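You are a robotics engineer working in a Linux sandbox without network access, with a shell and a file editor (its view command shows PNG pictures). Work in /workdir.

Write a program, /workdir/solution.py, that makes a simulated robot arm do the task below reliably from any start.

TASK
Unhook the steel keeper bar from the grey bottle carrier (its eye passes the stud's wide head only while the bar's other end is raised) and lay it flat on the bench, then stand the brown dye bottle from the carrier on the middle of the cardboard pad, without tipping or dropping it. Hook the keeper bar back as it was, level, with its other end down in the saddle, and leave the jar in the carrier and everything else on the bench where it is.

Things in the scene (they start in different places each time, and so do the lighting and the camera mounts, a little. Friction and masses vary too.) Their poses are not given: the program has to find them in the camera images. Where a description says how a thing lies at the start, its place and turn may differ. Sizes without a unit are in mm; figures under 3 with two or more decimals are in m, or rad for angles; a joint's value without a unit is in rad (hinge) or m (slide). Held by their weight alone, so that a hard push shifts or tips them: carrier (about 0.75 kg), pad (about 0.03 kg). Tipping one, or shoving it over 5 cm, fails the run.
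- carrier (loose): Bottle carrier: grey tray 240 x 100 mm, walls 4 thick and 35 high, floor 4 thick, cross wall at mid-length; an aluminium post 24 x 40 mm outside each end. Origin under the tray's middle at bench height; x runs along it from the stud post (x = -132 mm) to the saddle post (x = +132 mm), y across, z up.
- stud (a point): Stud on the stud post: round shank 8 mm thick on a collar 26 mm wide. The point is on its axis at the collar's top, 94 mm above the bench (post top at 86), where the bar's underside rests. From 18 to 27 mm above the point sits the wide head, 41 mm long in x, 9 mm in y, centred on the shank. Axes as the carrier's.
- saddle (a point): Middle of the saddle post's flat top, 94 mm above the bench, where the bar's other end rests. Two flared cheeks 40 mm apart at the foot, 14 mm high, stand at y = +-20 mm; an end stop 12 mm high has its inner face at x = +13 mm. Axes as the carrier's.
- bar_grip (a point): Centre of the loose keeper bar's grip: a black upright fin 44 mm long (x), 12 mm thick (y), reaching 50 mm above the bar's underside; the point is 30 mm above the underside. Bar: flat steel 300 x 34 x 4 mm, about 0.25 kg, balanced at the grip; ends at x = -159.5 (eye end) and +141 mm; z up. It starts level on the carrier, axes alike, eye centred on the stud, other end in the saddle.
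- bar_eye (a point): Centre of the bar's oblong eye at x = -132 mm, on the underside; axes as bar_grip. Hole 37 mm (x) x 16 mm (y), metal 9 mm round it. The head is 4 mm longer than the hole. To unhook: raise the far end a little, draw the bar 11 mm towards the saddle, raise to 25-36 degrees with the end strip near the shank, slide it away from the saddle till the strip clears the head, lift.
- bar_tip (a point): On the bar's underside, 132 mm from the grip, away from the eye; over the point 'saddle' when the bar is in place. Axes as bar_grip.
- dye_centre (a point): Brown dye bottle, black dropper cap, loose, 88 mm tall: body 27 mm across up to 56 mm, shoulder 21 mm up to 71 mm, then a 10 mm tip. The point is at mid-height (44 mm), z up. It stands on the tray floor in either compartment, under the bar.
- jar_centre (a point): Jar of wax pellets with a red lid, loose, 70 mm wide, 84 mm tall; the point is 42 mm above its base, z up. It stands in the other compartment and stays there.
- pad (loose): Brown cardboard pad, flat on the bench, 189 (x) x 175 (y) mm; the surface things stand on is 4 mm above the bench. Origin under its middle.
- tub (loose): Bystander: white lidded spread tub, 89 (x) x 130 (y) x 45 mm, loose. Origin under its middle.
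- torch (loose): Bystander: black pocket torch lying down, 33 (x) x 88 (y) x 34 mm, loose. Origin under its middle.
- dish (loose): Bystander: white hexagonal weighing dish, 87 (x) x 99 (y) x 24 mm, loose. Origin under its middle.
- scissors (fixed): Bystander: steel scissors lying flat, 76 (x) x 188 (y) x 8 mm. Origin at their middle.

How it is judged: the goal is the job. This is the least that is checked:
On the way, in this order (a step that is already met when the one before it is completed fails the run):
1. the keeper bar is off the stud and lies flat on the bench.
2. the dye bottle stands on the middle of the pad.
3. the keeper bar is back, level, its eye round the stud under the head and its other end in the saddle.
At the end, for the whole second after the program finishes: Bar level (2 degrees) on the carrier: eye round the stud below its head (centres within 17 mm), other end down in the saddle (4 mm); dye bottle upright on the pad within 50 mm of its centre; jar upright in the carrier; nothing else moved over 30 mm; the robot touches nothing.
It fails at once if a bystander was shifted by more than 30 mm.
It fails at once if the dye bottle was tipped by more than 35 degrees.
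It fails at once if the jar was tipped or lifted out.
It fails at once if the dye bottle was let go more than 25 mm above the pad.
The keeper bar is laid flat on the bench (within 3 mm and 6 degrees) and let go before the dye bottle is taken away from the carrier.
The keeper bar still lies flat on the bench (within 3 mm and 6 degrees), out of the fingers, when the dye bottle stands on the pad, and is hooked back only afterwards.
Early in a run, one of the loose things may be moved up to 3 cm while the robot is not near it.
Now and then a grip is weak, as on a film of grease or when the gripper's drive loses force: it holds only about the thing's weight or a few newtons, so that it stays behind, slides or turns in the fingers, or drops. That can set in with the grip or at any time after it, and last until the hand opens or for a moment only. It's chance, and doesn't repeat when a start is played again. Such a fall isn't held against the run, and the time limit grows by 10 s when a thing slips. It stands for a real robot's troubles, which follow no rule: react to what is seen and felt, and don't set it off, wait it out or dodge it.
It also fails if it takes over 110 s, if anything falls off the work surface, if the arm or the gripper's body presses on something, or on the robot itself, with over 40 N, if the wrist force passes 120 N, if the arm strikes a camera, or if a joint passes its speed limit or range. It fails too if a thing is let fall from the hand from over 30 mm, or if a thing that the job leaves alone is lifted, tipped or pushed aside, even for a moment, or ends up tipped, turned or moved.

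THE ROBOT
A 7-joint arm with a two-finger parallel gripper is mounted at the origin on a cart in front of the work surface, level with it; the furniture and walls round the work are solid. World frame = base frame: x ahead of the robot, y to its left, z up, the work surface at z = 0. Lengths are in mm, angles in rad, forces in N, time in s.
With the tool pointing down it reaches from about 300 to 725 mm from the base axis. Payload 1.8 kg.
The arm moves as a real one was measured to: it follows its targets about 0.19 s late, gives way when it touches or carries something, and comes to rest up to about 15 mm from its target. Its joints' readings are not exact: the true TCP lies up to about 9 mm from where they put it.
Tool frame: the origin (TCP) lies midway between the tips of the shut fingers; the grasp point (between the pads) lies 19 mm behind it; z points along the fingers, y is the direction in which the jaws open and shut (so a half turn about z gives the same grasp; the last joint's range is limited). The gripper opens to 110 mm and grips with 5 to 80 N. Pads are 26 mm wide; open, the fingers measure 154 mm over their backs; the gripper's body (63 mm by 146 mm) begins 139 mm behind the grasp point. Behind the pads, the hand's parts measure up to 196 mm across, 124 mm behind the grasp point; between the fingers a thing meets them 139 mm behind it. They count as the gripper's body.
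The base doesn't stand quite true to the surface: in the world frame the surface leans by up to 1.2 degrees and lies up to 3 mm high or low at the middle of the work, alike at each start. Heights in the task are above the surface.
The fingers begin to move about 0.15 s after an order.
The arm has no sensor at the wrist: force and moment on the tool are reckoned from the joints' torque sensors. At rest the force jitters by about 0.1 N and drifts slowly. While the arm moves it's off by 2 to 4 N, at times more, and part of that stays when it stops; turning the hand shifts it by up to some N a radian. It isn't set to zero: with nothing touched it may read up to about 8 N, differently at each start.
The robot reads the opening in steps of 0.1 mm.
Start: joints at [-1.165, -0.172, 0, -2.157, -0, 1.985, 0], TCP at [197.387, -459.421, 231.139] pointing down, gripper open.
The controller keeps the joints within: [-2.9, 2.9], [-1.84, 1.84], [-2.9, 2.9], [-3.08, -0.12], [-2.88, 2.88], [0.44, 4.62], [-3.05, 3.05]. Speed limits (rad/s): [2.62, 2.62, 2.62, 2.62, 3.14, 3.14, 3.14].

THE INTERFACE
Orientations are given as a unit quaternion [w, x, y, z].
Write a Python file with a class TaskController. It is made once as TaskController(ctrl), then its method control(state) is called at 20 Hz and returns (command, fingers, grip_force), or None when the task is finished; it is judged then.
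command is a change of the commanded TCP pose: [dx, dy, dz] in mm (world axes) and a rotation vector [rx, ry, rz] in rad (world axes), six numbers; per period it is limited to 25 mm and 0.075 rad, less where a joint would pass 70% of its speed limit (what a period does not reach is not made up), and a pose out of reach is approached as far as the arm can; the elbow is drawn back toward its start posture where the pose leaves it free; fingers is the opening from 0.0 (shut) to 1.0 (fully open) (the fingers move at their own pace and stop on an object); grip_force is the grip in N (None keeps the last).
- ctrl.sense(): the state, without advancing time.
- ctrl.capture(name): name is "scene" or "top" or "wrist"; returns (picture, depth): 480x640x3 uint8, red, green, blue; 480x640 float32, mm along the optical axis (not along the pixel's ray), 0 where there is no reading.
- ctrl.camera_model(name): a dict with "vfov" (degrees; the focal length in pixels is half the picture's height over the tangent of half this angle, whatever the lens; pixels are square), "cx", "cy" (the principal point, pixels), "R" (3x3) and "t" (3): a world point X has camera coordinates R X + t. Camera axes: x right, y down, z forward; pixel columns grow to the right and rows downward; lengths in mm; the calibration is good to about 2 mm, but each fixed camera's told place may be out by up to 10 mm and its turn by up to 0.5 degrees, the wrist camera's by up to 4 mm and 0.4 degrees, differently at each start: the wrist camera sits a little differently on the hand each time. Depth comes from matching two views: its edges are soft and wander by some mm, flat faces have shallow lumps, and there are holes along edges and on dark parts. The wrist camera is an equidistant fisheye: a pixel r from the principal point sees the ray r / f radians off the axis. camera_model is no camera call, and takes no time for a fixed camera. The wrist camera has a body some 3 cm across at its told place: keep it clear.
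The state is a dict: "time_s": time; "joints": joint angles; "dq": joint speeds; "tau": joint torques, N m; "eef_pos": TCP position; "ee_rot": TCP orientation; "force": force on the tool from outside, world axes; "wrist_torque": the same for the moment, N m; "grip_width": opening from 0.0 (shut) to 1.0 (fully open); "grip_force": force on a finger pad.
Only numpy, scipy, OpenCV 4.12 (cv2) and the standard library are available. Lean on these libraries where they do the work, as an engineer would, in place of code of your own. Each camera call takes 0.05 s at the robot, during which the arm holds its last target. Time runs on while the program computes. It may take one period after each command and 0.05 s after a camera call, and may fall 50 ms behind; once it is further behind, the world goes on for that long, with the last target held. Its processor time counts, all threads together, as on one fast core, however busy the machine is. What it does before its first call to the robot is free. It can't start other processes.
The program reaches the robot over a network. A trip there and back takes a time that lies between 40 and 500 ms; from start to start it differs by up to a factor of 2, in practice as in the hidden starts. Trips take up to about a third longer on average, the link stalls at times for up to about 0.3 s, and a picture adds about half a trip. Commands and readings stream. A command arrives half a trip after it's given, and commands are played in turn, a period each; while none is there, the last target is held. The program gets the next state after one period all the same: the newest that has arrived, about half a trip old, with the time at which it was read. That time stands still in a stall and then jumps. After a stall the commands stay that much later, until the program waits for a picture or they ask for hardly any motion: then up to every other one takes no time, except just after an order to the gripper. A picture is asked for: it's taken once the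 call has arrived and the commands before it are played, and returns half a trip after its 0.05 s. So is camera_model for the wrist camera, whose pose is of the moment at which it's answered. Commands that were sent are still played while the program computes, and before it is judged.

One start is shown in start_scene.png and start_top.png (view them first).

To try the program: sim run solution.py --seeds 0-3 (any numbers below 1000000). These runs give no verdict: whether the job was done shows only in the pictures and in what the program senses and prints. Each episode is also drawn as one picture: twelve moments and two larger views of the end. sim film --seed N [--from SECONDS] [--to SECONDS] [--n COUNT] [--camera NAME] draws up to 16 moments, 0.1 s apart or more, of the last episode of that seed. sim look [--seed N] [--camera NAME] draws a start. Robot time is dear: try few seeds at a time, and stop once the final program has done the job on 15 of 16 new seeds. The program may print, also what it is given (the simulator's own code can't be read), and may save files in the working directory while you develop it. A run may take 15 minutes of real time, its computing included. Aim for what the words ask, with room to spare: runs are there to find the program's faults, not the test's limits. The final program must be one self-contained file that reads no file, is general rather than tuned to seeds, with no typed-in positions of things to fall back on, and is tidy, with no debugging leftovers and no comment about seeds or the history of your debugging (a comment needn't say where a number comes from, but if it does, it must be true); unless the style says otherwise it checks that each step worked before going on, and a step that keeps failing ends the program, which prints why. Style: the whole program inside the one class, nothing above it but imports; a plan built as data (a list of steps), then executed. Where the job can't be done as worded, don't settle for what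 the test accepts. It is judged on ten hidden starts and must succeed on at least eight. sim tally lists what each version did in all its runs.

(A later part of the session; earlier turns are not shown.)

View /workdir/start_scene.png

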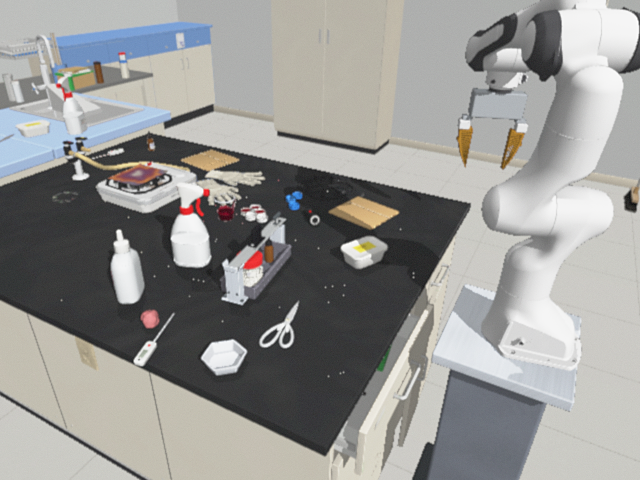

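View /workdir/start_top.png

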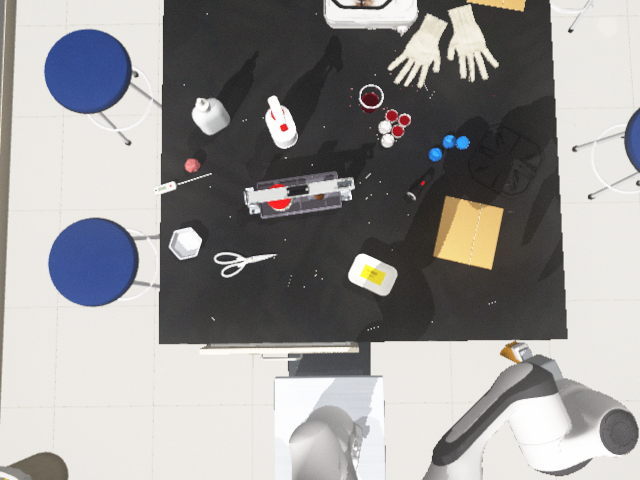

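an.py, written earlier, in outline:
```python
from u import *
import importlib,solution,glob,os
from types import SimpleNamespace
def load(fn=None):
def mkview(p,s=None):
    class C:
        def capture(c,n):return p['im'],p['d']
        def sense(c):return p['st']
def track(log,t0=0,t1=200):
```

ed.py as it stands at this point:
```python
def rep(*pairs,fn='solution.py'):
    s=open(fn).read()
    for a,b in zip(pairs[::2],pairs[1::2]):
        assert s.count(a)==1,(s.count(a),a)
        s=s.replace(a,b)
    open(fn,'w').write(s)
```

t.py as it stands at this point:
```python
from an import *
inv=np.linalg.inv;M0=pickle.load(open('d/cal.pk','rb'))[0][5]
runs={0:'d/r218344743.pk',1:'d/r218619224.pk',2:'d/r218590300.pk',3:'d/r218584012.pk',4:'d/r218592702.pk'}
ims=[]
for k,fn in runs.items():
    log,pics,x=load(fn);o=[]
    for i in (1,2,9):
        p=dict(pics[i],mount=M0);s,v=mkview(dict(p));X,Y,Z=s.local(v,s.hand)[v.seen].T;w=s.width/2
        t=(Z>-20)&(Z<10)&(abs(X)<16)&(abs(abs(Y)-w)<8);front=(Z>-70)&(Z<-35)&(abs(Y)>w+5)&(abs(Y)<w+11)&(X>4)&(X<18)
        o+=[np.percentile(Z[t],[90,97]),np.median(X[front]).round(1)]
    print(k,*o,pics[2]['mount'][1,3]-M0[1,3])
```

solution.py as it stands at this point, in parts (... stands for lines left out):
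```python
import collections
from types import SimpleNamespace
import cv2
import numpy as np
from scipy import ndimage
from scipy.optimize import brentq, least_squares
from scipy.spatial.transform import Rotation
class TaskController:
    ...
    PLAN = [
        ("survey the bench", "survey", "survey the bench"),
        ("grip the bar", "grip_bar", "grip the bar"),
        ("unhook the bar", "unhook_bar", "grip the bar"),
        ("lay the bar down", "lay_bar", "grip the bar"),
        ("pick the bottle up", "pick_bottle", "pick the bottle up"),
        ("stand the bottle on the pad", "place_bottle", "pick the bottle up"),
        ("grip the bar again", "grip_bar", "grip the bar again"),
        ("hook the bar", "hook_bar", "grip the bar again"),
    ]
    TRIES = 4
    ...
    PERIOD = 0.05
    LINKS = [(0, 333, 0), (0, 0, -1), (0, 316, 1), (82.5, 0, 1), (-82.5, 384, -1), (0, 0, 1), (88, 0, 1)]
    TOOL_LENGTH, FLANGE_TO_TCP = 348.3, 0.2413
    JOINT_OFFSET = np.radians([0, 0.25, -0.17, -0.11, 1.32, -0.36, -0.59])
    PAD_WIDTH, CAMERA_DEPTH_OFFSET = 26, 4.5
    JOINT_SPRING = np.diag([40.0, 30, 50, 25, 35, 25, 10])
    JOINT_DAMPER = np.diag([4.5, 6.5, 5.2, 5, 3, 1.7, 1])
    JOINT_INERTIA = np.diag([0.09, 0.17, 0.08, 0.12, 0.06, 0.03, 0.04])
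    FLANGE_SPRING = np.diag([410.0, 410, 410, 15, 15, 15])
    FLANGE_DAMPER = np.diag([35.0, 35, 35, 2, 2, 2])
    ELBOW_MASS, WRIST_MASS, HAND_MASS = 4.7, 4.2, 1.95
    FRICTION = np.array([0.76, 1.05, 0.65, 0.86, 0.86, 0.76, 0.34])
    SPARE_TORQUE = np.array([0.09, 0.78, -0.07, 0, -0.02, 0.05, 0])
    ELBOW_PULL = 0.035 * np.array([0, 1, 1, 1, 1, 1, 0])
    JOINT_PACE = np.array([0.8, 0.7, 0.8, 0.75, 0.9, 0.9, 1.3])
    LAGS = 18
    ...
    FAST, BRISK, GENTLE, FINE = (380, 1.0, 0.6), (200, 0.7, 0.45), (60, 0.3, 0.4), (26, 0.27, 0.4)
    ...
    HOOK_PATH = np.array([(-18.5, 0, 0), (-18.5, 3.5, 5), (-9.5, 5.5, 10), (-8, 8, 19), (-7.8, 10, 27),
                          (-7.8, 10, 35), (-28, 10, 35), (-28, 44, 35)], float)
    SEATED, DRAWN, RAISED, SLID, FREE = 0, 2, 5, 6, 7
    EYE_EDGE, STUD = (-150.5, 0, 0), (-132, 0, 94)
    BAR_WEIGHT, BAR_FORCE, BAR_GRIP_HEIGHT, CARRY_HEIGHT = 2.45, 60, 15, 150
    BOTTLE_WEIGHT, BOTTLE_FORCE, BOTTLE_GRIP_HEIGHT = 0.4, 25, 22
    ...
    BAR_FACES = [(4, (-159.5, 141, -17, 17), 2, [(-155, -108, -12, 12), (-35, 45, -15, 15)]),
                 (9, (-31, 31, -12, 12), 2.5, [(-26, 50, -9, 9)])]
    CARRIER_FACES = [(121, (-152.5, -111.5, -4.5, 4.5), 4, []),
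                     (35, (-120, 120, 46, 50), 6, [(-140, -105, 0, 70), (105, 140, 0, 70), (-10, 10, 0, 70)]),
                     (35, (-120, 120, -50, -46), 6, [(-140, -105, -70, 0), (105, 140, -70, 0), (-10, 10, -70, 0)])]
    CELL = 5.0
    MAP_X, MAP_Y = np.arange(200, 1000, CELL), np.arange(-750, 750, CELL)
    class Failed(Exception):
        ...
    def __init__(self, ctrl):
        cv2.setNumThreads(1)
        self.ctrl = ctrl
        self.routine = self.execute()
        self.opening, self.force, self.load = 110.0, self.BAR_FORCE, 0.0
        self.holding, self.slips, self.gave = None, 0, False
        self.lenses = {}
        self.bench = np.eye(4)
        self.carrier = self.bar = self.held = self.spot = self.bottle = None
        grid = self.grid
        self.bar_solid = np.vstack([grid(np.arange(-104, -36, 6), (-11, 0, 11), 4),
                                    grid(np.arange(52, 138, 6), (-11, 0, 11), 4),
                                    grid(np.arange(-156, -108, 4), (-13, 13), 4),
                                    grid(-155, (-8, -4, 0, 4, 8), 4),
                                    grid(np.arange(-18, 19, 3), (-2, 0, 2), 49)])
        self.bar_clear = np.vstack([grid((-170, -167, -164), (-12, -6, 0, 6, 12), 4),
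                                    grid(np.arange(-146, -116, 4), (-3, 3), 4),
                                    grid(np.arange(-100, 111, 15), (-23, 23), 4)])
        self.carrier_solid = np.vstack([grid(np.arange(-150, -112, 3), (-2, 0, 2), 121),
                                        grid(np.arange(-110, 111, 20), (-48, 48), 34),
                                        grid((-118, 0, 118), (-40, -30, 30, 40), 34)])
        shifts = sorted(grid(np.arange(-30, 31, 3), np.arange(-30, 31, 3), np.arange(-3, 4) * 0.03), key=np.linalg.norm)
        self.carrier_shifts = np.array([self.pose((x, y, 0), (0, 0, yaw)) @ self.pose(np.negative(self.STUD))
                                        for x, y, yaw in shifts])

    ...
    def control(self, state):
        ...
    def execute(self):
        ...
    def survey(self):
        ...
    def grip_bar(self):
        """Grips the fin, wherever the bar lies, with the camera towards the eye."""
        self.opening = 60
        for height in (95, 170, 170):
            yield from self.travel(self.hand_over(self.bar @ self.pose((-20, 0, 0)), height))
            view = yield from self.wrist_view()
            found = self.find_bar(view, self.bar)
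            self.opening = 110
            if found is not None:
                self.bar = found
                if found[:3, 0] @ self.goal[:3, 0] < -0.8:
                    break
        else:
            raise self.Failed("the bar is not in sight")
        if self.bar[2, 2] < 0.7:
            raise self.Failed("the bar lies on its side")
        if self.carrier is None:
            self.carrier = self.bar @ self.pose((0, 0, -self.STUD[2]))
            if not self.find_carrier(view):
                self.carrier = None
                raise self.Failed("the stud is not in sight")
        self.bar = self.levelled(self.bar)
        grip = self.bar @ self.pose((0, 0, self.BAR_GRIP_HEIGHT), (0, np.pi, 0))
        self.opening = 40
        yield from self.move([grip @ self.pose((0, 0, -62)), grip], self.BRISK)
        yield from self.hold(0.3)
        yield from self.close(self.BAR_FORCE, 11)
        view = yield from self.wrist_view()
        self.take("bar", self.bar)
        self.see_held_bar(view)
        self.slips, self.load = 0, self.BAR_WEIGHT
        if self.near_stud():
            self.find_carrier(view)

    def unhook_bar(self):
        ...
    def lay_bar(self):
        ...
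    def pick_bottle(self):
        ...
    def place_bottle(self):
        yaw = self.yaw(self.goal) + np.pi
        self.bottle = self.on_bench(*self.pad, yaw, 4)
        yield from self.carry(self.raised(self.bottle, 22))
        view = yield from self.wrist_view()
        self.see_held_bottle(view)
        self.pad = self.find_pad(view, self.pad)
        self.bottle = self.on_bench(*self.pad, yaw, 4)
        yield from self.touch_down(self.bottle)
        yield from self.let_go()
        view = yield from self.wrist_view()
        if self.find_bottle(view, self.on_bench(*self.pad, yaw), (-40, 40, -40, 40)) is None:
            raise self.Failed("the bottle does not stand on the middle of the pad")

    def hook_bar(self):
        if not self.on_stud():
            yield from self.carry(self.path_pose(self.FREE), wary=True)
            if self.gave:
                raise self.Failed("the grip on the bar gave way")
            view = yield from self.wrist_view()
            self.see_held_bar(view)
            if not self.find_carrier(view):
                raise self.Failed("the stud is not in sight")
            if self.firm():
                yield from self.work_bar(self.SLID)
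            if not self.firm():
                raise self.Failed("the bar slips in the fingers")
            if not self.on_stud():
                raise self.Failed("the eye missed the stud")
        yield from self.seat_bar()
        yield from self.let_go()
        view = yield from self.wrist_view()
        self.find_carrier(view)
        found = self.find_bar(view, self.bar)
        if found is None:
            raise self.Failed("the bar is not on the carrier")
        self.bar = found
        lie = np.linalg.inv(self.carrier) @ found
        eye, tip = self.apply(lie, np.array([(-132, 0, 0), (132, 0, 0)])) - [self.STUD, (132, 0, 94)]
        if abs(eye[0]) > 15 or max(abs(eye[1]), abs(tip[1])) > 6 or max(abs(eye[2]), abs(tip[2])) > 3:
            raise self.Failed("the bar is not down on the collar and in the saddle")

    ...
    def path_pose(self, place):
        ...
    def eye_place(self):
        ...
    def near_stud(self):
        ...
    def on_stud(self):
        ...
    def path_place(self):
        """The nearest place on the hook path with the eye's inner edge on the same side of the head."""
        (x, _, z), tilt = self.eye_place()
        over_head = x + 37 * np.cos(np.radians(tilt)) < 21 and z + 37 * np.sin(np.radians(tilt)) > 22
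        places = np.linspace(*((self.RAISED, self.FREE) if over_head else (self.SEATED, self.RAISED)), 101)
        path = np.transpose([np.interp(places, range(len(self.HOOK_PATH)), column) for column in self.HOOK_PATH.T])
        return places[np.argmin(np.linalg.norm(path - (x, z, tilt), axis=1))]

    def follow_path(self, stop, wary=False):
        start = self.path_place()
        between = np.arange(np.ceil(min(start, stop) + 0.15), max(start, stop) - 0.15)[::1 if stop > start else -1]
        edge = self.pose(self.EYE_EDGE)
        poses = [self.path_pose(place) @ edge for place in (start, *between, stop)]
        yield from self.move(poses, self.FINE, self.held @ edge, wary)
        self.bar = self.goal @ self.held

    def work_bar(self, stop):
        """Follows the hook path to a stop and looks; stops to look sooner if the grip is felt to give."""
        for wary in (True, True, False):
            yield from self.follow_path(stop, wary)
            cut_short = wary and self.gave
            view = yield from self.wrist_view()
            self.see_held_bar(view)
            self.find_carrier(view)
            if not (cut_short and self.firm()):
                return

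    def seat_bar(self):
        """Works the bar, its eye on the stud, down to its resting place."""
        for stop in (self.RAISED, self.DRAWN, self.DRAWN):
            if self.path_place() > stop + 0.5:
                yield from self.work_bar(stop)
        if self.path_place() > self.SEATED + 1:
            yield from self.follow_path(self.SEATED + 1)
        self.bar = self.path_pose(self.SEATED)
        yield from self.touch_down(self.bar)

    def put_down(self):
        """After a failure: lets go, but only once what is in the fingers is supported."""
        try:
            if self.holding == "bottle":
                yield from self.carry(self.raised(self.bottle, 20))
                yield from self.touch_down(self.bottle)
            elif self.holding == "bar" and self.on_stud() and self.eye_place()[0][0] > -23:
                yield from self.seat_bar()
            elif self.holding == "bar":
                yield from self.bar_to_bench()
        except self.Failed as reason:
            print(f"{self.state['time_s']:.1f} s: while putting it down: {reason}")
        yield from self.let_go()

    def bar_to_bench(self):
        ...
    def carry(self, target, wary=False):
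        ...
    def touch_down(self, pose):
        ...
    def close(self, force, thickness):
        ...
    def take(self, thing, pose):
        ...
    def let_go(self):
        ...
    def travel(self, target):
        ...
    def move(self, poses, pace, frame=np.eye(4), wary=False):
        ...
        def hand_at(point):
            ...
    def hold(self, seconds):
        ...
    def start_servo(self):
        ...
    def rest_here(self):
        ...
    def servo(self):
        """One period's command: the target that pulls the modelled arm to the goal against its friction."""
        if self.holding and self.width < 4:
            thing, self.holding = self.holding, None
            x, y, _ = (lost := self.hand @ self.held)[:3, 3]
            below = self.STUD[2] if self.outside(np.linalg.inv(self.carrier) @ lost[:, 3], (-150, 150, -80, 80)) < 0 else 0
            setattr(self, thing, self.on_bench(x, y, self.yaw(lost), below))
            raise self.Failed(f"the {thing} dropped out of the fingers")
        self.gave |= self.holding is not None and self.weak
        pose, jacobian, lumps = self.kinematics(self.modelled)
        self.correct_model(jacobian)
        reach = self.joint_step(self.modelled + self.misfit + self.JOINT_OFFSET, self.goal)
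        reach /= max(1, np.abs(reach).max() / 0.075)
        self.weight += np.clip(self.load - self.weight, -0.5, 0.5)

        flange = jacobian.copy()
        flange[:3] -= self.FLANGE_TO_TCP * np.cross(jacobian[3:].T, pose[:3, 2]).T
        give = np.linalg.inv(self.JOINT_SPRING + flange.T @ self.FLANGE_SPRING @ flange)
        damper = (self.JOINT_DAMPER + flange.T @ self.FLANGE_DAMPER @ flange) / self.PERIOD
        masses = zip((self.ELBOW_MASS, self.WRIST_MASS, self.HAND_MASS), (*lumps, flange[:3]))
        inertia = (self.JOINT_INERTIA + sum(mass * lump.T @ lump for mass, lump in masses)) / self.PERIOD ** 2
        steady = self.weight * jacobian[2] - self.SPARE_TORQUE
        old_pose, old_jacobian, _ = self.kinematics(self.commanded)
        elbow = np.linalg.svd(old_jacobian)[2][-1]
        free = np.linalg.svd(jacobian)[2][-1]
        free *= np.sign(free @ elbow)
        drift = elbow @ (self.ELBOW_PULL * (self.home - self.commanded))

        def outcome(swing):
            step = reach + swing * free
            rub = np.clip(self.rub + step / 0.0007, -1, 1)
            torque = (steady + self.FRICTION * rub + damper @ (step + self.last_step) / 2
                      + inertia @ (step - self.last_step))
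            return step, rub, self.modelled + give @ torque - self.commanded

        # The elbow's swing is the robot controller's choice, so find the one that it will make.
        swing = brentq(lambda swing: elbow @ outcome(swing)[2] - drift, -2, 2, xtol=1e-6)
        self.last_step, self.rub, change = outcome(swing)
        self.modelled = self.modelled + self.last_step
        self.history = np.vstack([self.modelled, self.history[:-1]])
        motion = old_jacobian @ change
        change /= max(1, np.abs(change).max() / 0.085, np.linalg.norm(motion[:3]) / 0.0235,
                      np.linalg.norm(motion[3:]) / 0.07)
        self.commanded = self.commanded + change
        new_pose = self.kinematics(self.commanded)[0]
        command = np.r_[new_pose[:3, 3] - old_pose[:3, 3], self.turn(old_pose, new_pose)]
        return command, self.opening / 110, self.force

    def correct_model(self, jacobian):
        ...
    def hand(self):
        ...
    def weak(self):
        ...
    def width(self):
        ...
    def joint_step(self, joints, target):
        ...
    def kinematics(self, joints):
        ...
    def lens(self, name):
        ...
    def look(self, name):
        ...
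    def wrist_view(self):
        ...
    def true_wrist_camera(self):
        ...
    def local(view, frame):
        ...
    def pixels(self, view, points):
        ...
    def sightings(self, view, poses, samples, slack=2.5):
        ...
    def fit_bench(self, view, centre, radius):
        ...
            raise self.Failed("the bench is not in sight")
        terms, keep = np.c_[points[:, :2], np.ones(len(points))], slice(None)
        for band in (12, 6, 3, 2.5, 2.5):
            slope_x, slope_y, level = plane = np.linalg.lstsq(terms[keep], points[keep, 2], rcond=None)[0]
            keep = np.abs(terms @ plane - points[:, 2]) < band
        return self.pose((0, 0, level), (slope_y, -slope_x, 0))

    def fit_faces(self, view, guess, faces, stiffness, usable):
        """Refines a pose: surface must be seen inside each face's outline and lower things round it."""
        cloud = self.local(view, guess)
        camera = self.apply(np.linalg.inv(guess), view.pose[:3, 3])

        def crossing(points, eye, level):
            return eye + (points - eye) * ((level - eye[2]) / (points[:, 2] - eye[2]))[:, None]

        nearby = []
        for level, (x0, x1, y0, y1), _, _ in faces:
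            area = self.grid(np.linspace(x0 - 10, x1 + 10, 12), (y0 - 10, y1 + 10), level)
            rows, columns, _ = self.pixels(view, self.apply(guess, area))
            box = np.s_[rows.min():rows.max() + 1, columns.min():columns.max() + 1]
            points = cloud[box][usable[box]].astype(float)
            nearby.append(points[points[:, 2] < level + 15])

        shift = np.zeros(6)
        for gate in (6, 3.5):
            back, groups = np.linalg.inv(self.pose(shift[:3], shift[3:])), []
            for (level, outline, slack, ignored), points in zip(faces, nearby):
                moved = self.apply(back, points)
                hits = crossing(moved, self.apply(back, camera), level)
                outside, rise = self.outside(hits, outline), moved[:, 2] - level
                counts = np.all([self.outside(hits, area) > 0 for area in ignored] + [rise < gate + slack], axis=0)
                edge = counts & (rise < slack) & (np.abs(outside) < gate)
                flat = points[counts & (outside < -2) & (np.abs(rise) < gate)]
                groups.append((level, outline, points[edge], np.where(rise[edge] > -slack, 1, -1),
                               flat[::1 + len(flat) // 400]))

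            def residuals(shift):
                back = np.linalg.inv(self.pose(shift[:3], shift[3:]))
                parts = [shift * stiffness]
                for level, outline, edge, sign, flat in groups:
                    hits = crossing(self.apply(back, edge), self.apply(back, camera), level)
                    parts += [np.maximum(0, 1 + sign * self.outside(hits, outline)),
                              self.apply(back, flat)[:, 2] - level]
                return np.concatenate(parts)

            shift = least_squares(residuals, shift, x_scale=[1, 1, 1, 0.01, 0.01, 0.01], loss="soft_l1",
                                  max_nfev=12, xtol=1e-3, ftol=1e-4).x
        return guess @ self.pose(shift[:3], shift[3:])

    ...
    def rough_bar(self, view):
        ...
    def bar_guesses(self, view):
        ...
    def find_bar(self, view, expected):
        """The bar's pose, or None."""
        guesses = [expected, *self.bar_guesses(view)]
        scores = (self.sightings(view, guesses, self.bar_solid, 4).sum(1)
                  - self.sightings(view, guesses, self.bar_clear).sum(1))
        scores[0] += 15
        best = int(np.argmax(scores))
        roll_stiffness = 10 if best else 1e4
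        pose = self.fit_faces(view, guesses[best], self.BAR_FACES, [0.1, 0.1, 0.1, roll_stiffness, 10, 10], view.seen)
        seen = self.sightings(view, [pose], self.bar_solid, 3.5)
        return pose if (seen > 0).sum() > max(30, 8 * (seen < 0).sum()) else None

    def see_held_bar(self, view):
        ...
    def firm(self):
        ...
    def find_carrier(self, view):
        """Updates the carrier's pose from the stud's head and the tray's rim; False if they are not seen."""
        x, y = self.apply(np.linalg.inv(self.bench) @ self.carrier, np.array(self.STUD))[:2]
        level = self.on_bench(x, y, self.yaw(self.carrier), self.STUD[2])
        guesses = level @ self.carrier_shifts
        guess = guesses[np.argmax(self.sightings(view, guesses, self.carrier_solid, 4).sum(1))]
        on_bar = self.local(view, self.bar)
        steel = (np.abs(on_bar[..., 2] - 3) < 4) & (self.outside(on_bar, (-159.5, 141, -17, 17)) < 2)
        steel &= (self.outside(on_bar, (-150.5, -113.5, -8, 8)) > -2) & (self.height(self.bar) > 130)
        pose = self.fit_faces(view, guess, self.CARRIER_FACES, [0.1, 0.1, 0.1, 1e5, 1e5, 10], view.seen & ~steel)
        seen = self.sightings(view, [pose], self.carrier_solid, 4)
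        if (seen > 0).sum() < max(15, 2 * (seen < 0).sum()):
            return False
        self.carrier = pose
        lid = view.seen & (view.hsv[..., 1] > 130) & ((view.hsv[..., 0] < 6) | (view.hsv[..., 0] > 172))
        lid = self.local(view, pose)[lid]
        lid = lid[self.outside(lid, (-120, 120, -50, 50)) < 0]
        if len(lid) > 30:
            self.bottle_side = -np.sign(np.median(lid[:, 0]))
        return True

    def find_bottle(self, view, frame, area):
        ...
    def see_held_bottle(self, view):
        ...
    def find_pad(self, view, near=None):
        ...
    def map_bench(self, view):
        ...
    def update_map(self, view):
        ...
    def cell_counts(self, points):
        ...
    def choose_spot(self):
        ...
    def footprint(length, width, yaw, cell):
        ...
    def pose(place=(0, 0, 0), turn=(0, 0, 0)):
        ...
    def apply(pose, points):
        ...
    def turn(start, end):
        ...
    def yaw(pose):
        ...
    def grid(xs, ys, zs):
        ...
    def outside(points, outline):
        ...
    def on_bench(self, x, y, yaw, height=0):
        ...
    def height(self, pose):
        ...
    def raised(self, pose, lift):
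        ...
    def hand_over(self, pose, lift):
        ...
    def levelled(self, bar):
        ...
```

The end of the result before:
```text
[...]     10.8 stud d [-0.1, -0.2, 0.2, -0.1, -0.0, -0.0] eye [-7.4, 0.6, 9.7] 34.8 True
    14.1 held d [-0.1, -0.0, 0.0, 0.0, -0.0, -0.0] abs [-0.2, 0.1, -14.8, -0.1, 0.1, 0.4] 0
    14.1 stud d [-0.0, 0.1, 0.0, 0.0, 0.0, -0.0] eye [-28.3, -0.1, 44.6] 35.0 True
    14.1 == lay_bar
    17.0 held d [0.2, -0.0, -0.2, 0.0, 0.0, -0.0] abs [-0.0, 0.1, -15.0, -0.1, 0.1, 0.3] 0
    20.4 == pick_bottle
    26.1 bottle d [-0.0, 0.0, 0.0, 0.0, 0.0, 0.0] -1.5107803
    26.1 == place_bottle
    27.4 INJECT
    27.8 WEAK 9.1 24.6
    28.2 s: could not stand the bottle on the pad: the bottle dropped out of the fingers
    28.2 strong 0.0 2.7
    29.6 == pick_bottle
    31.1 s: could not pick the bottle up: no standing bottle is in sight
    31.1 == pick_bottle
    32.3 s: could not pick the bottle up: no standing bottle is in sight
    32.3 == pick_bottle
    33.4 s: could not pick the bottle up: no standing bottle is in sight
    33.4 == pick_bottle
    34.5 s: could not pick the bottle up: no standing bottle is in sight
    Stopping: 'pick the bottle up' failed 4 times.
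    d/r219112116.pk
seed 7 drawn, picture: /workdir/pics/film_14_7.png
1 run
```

```bash
cd /workdir; python3 - <<'E'
from an import *
a=load('d/r218928410.pk')[1];b=load('d/r219046468.pk')[1];c=load('d/r219112116.pk')[1]
sheet(a[5:9]+a[16:18]+b[16:22]+c[11:14],c=5,k=.62)
E
```

View /workdir/m.png

View /workdir/pics/film_13_6.png

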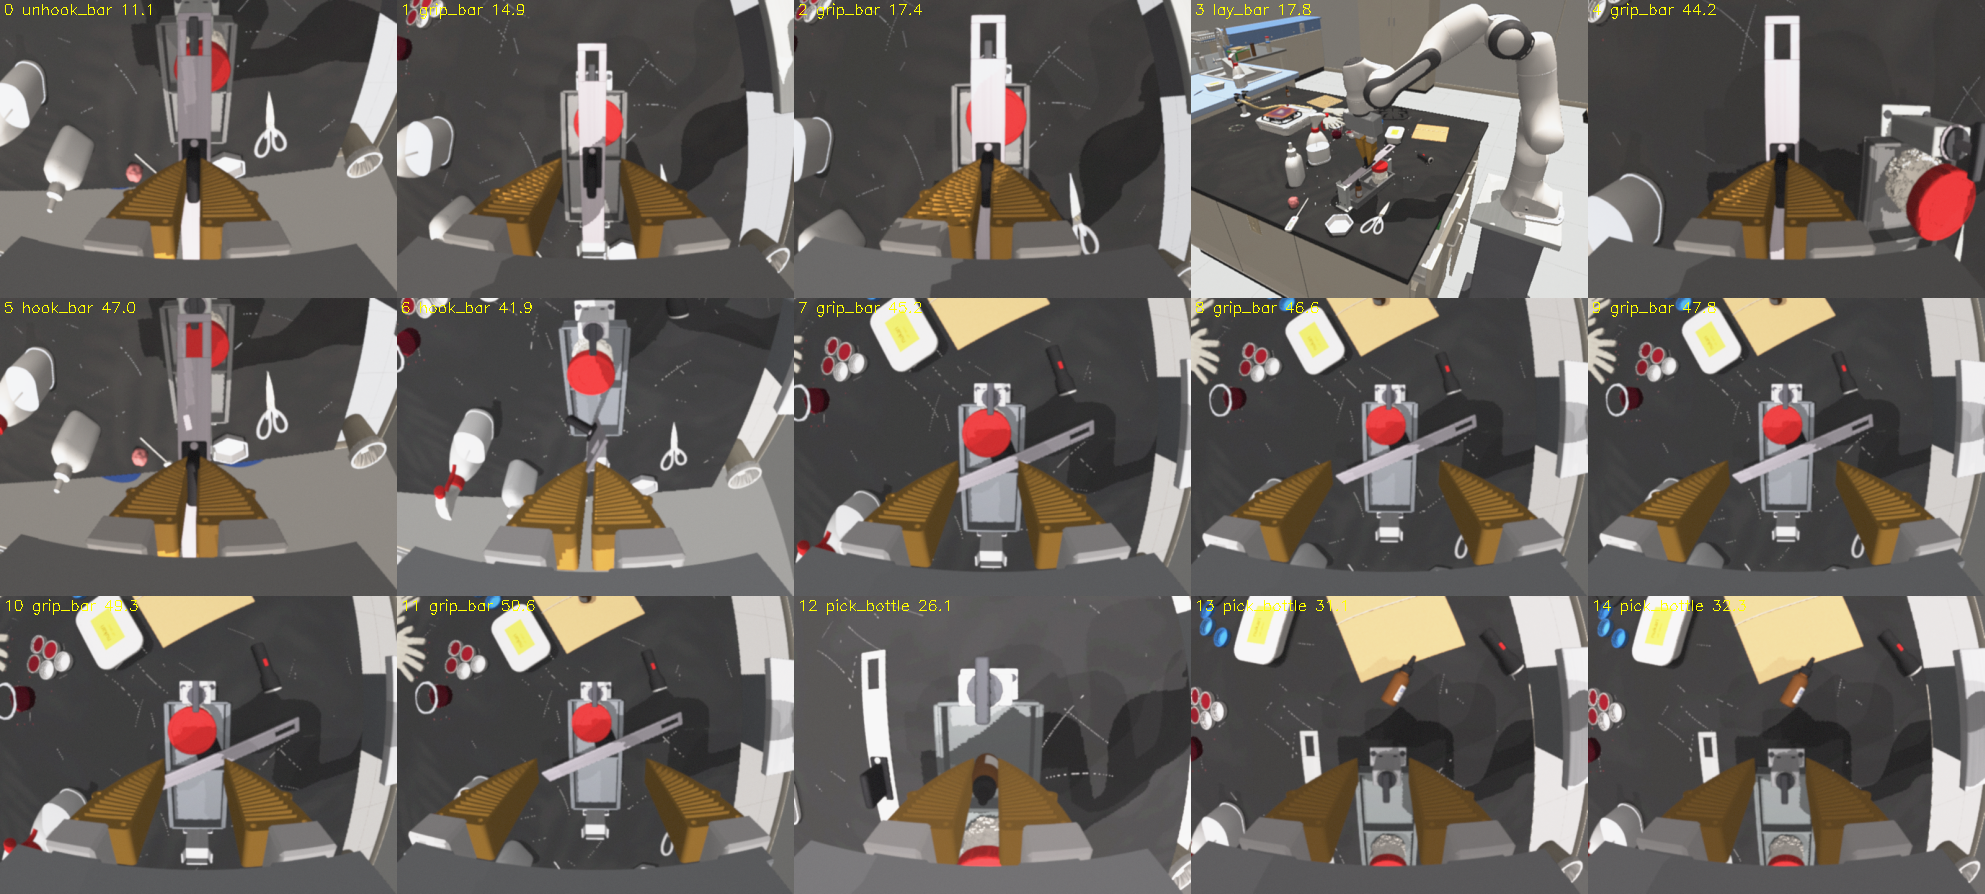

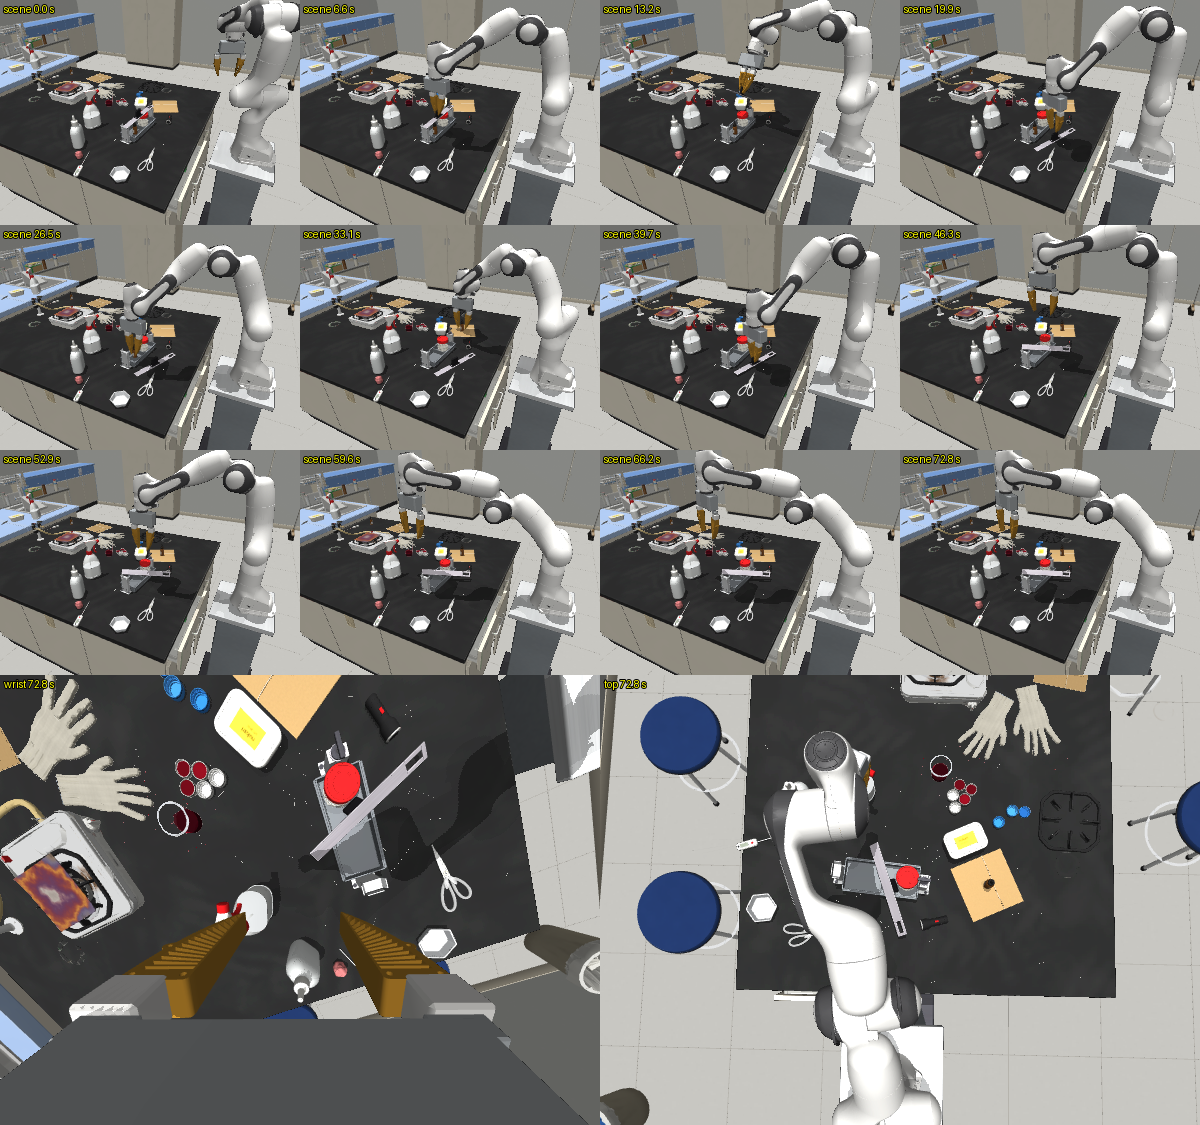

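```bash
cd /workdir; python3 - <<'E'
from ed import rep
s=open('solution.py').read()
def between(a,b):
    i=s.index(a);return s[i:s.index(b,i)]
rep(between("            yield from self.carry(self.path_pose(self.FREE), wary","            if not self.firm():\n                raise self.Failed(\"the bar slips in the fingers\")\n            if not self.on"),'''            for wary in (True, False):
                yield from self.carry(self.path_pose(self.FREE), wary)
                cut_short = self.gave
                view = yield from self.wrist_view()
                self.see_held_bar(view)
                if not self.firm():
                    raise self.Failed("the bar slips in the fingers")
                if not cut_short:
                    break
            if not self.find_carrier(view):
                raise self.Failed("the stud is not in sight")
            yield from self.work_bar(self.SLID)
''',
"""        over_head = x + 37 * np.cos(np.radians(tilt)) < 21 and z + 37 * np.sin(np.radians(tilt)) > 22
""","""        over_head = z > 25 or (x + 37 * np.cos(np.radians(tilt)) < 21 and z + 37 * np.sin(np.radians(tilt)) > 22)
""",
between("        start = self.path_place()\n        between","    def work_bar"),'''        start, first = self.path_place(), []
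        askew = np.arcsin((np.linalg.inv(self.carrier) @ self.bar)[1, 0])
        if abs(askew) > 0.03 and start < self.DRAWN:
            # The far end has fallen beside the saddle: raise it before swinging it back.
            start, stud = self.DRAWN, self.carrier @ self.pose(self.STUD)
            first = [stud @ self.pose(turn=(0, 0, askew)) @ np.linalg.inv(stud) @ self.path_pose(start)]
        between = np.arange(np.ceil(min(start, stop) + 0.15), max(start, stop) - 0.15)[::1 if stop > start else -1]
        poses = first + [self.path_pose(place) for place in (start, *between, stop)]
        edge = self.pose(self.EYE_EDGE)
        yield from self.move([pose @ edge for pose in poses], self.FINE, self.held @ edge, wary)
        self.bar = self.goal @ self.held

''',
"""                yield from self.carry(self.raised(self.bottle, 20))
                yield from self.touch_down""","""                yield from self.touch_down""",
between("        guess = guesses[np.argmax(self.sightings(view, guesses, self.carrier_solid","        self.carrier = pose\n"),'''        on_bar = self.local(view, self.bar)
        steel = (np.abs(on_bar[..., 2] - 3) < 4) & (self.outside(on_bar, (-159.5, 141, -17, 17)) < 2)
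        steel &= self.outside(on_bar, (-150.5, -113.5, -8, 8)) > -2
        steel &= self.local(view, self.bench)[..., 2] > 108
        view = SimpleNamespace(**{**vars(view), "depth": view.depth * ~steel, "seen": view.seen & ~steel})
        scores = self.sightings(view, guesses, np.vstack([self.head_solid, self.rim_solid]), 4).sum(1)
        guess = guesses[np.argmax(scores - np.linalg.norm(self.carrier_shifts[:, :3, 3] + self.STUD, axis=1) / 4)]
        pose = self.fit_faces(view, guess, self.CARRIER_FACES, [0.1, 0.1, 0.1, 1e5, 1e5, 10])
        seen = self.sightings(view, [pose], self.head_solid, 4)
        if (seen > 0).sum() < max(12, 2 * (seen < 0).sum()):
            return False
''',
between("        self.carrier_solid =","        shifts = sorted"),'''        self.head_solid = grid(np.arange(-150, -112, 3), (-2, 0, 2), 121)
        self.rim_solid = np.vstack([grid(np.arange(-110, 111, 20), (-48, 48), 34),
                                    grid((-118, 0, 118), (-40, -30, 30, 40), 34)])
''',
"faces, stiffness, usable):","faces, stiffness):","cloud[box][usable[box]]","cloud[box][view.seen[box]]",
"roll_stiffness, 10, 10], view.seen)","roll_stiffness, 10, 10])",
"        guesses = [expected, *self.bar_guesses(view)]\n","        guesses = [expected] + [guess for guess in self.bar_guesses(view)\n                                if np.linalg.norm(guess[:3, 3] - expected[:3, 3]) < 250]\n",
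"""        return pose if (seen > 0).sum() > max(30, 8 * (seen < 0).sum()) else None
""","""        outlined = self.sightings(view, [pose], self.bar_clear).sum() < -8
        return pose if outlined and (seen > 0).sum() > max(30, 8 * (seen < 0).sum()) else None
""",
between("            x, y, _ = (lost :=","            raise self.Failed(f\"the {thing} dropped"),'''            lost = self.hand @ self.held
            if thing == "bottle":
                self.bottle = lost
            else:
                over_carrier = self.outside(np.linalg.inv(self.carrier) @ lost[:, 3], (-150, 150, -80, 80)) < 0
                self.bar = self.on_bench(*lost[:2, 3], self.yaw(lost), self.STUD[2] * over_carrier)
''',
'raise self.Failed("the bar is not in sight")','raise self.Failed("no bar with its grip up is in sight")',
)
rep("for _n in {p[1]","""    def choose_spot(s):
        r=super().choose_spot(); from scipy import ndimage as nd
        room=nd.distance_transform_edt(~s.taken)*5; P=np.array(r[:2])+np.arange(-159,142,5)[:,None]*[np.cos(r[2]),np.sin(r[2])]
        s.say('spot',np.round(r,2),'clear',round(room[((P[:,0]-200)/5).round().astype(int),((P[:,1]+750)/5).round().astype(int)].min()-17)); return r
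    def find_pad(s,v,near=None):
        r=super().find_pad(v,near); s.say('pad',np.round(r)); return r
    def find_bottle(s,v,fr,a):
        r=super().find_bottle(v,fr,a); s.say('bottle at',None if r is None else (np.linalg.inv(fr)@r)[:2,3].round(1)); return r
for _n in {p[1]""",fn='wrap.txt')
E
cat > t.py <<'E'
from an import *
inv=np.linalg.inv
f=lambda T:None if T is None else np.r_[T[:3,3],np.degrees(s.turn(np.eye(4),T))].round(1)
for fn,ii in (('d/r218928410.pk',range(3,22)),('d/r219046468.pk',range(14,29))):
  log,pics,x=load(fn)
  for i in ii:
    if i>=len(pics) or pics[i]['name']!='wrist' or 'bottle' in pics[i]['tag']:continue
    s,v=mkview(pics[i]);e=s.bar if s.held is None else s.hand@s.held;b=s.find_bar(v,e);s.bar=e if b is None else b
    s.carrier=c=pics[4]['carrier'];r=s.find_carrier(v)
    print(i,pics[i]['tag'],f(None if b is None else inv(e)@b),None if b is None else s.sightings(v,[b],s.bar_clear).sum(),r,f(inv(c@s.pose(s.STUD))@s.carrier@s.pose(s.STUD)))
ims=[]
for fn in ('d/r218619224.pk','d/r218590300.pk','d/r218584012.pk','d/r218592702.pk','d/r218928410.pk','d/r219046468.pk'):
    log,pics,x=load(fn);a=np.dstack([x['taken']*150,x['taken']*150,np.maximum(x['taken']*150,x['tall']*255)]).astype('u1');a=cv2.resize(a,None,fx=3,fy=3,interpolation=0);X,Y,w=x['spot']
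    P=[(int((Y+t*np.sin(w)+752)/5*3),int((X+t*np.cos(w)-198)/5*3)) for t in (-150,132)];cv2.line(a,*P,(0,255,0),20);ims.append(a[::-1,::-1][:,130:770])
cv2.imwrite('m.png',np.vstack([np.hstack(ims[:3]),np.hstack(ims[3:])]))
E
OMP_NUM_THREADS=1 python3 t.py
```

View /workdir/m.png

```text
3 grip_bar [-0.3  0.7  0.3  0.   0.2 -0. ] -29 True [ 0. -0.  0. -0. -0. -0.]
4 unhook_bar [0.2 0.  0.  0.  0.  0. ] -30 True [ 0.3  0.2 -0.3  0.1  0.  -0.3]
5 unhook_bar [-3.2  0.1 -3.2  0.3  0.2  0. ] -24 True [ 1.8 -0.2  2.2  0.  -0.1 -0.2]
6 grip_bar [-0.6 -1.2 14.1 -0.6  6.8 -0. ] -59 True [-0.8 -0.1  0.1 -0.   0.  -0.6]
7 grip_bar [-0.1  0.5  0.1  0.   0.1  0.1] -45 True [-0.8 -0.3  0.  -0.   0.   0.1]
9 lay_bar [-0.2  0.1 -0.1 -0.  -0.   0.1] -45 True [-1.  -3.3 -0.6 -0.1  0.  -0.1]
10 lay_bar [ 0.  -0.5 -0.2 -0.   0.1 -0.2] -56 True [-0.8 -3.3 -0.7 -0.   0.1  0.5]
15 grip_bar [-0.7 -0.2 -0.2 -0.  -0.1 -0.1] -61 True [-1.4 -2.9 -1.3 -0.1  0.1 -0.4]
16 grip_bar [ 0.7  0.4  0.4  0.   0.  -0.1] -43 True [-1.  -3.6 -0.8 -0.   0.   0.4]
17 hook_bar [-0.2  0.1  0.2  0.   0.   0.1] -44 True [ 1.4  0.5 -0.3  0.2 -0.  -0.4]
18 hook_bar [-0.6  0.2 -0.2  0.   1.   0.1] -34 True [ 0.5  1.2  0.7  0.1 -0.  -1. ]
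19 hook_bar [-0.1 -0.1  0.1  0.  -0.  -0.1] -30 True [ 1.4  2.3  0.3  0.2 -0.  -0.9]
20 hook_bar [ 0.2 -0.1 -0.1 -0.   0.  -0. ] -29 True [ 0.9  2.8 -0.7  0.1  0.2 -1. ]
21 hook_bar [-0.1 -0.5  0.1 -0.  -0.2 -0. ] -45 True [-0.2  2.2 -0.5 -0.   0.  -0.8]
14 grip_bar [-0.1  0.2 -0.1 -0.   0.   0.1] -61 True [ 0.5  3.2 -0.2  0.   0.1 -0.1]
15 grip_bar [-0.2  0.2  0.1  0.  -0.   0.1] -42 False [0. 0. 0. 0. 0. 0.]
16 hook_bar None None True [-1.  -0.2 -0.4  0.  -0.1 -0.1]
17 grip_bar None None True [-1.1  0.5 -0.1 -0.   0.1 -0.2]
18 grip_bar None None True [-0.7  0.4  0.3  0.   0.  -0.1]
19 grip_bar None None True [-0.9  0.2  0.5 -0.   0.  -0.1]
20 grip_bar None None True [-1.1  0.5 -0.  -0.   0.  -0.2]
21 grip_bar None None True [-0.9  0.2  0.   0.   0.  -0. ]
22 grip_bar None None True [-1.   0.3  0.3  0.   0.  -0.1]
23 grip_bar None None True [-1.2  0.9 -0.3  0.   0.1 -0.3]
24 grip_bar None None True [ 2.1 -0.8  0.9 -0.1  0.1 -0.3]
25 grip_bar None None True [ 1.7 -0.9  1.4 -0.1  0.1 -0.2]
26 grip_bar None None False [0. 0. 0. 0. 0. 0.]
27 grip_bar None None True [ 1.8 -0.2  1.7 -0.1  0.1 -0.4]
28 grip_bar None None True [ 2.  -3.3  1.5 -0.3  0.  -0.4]
```

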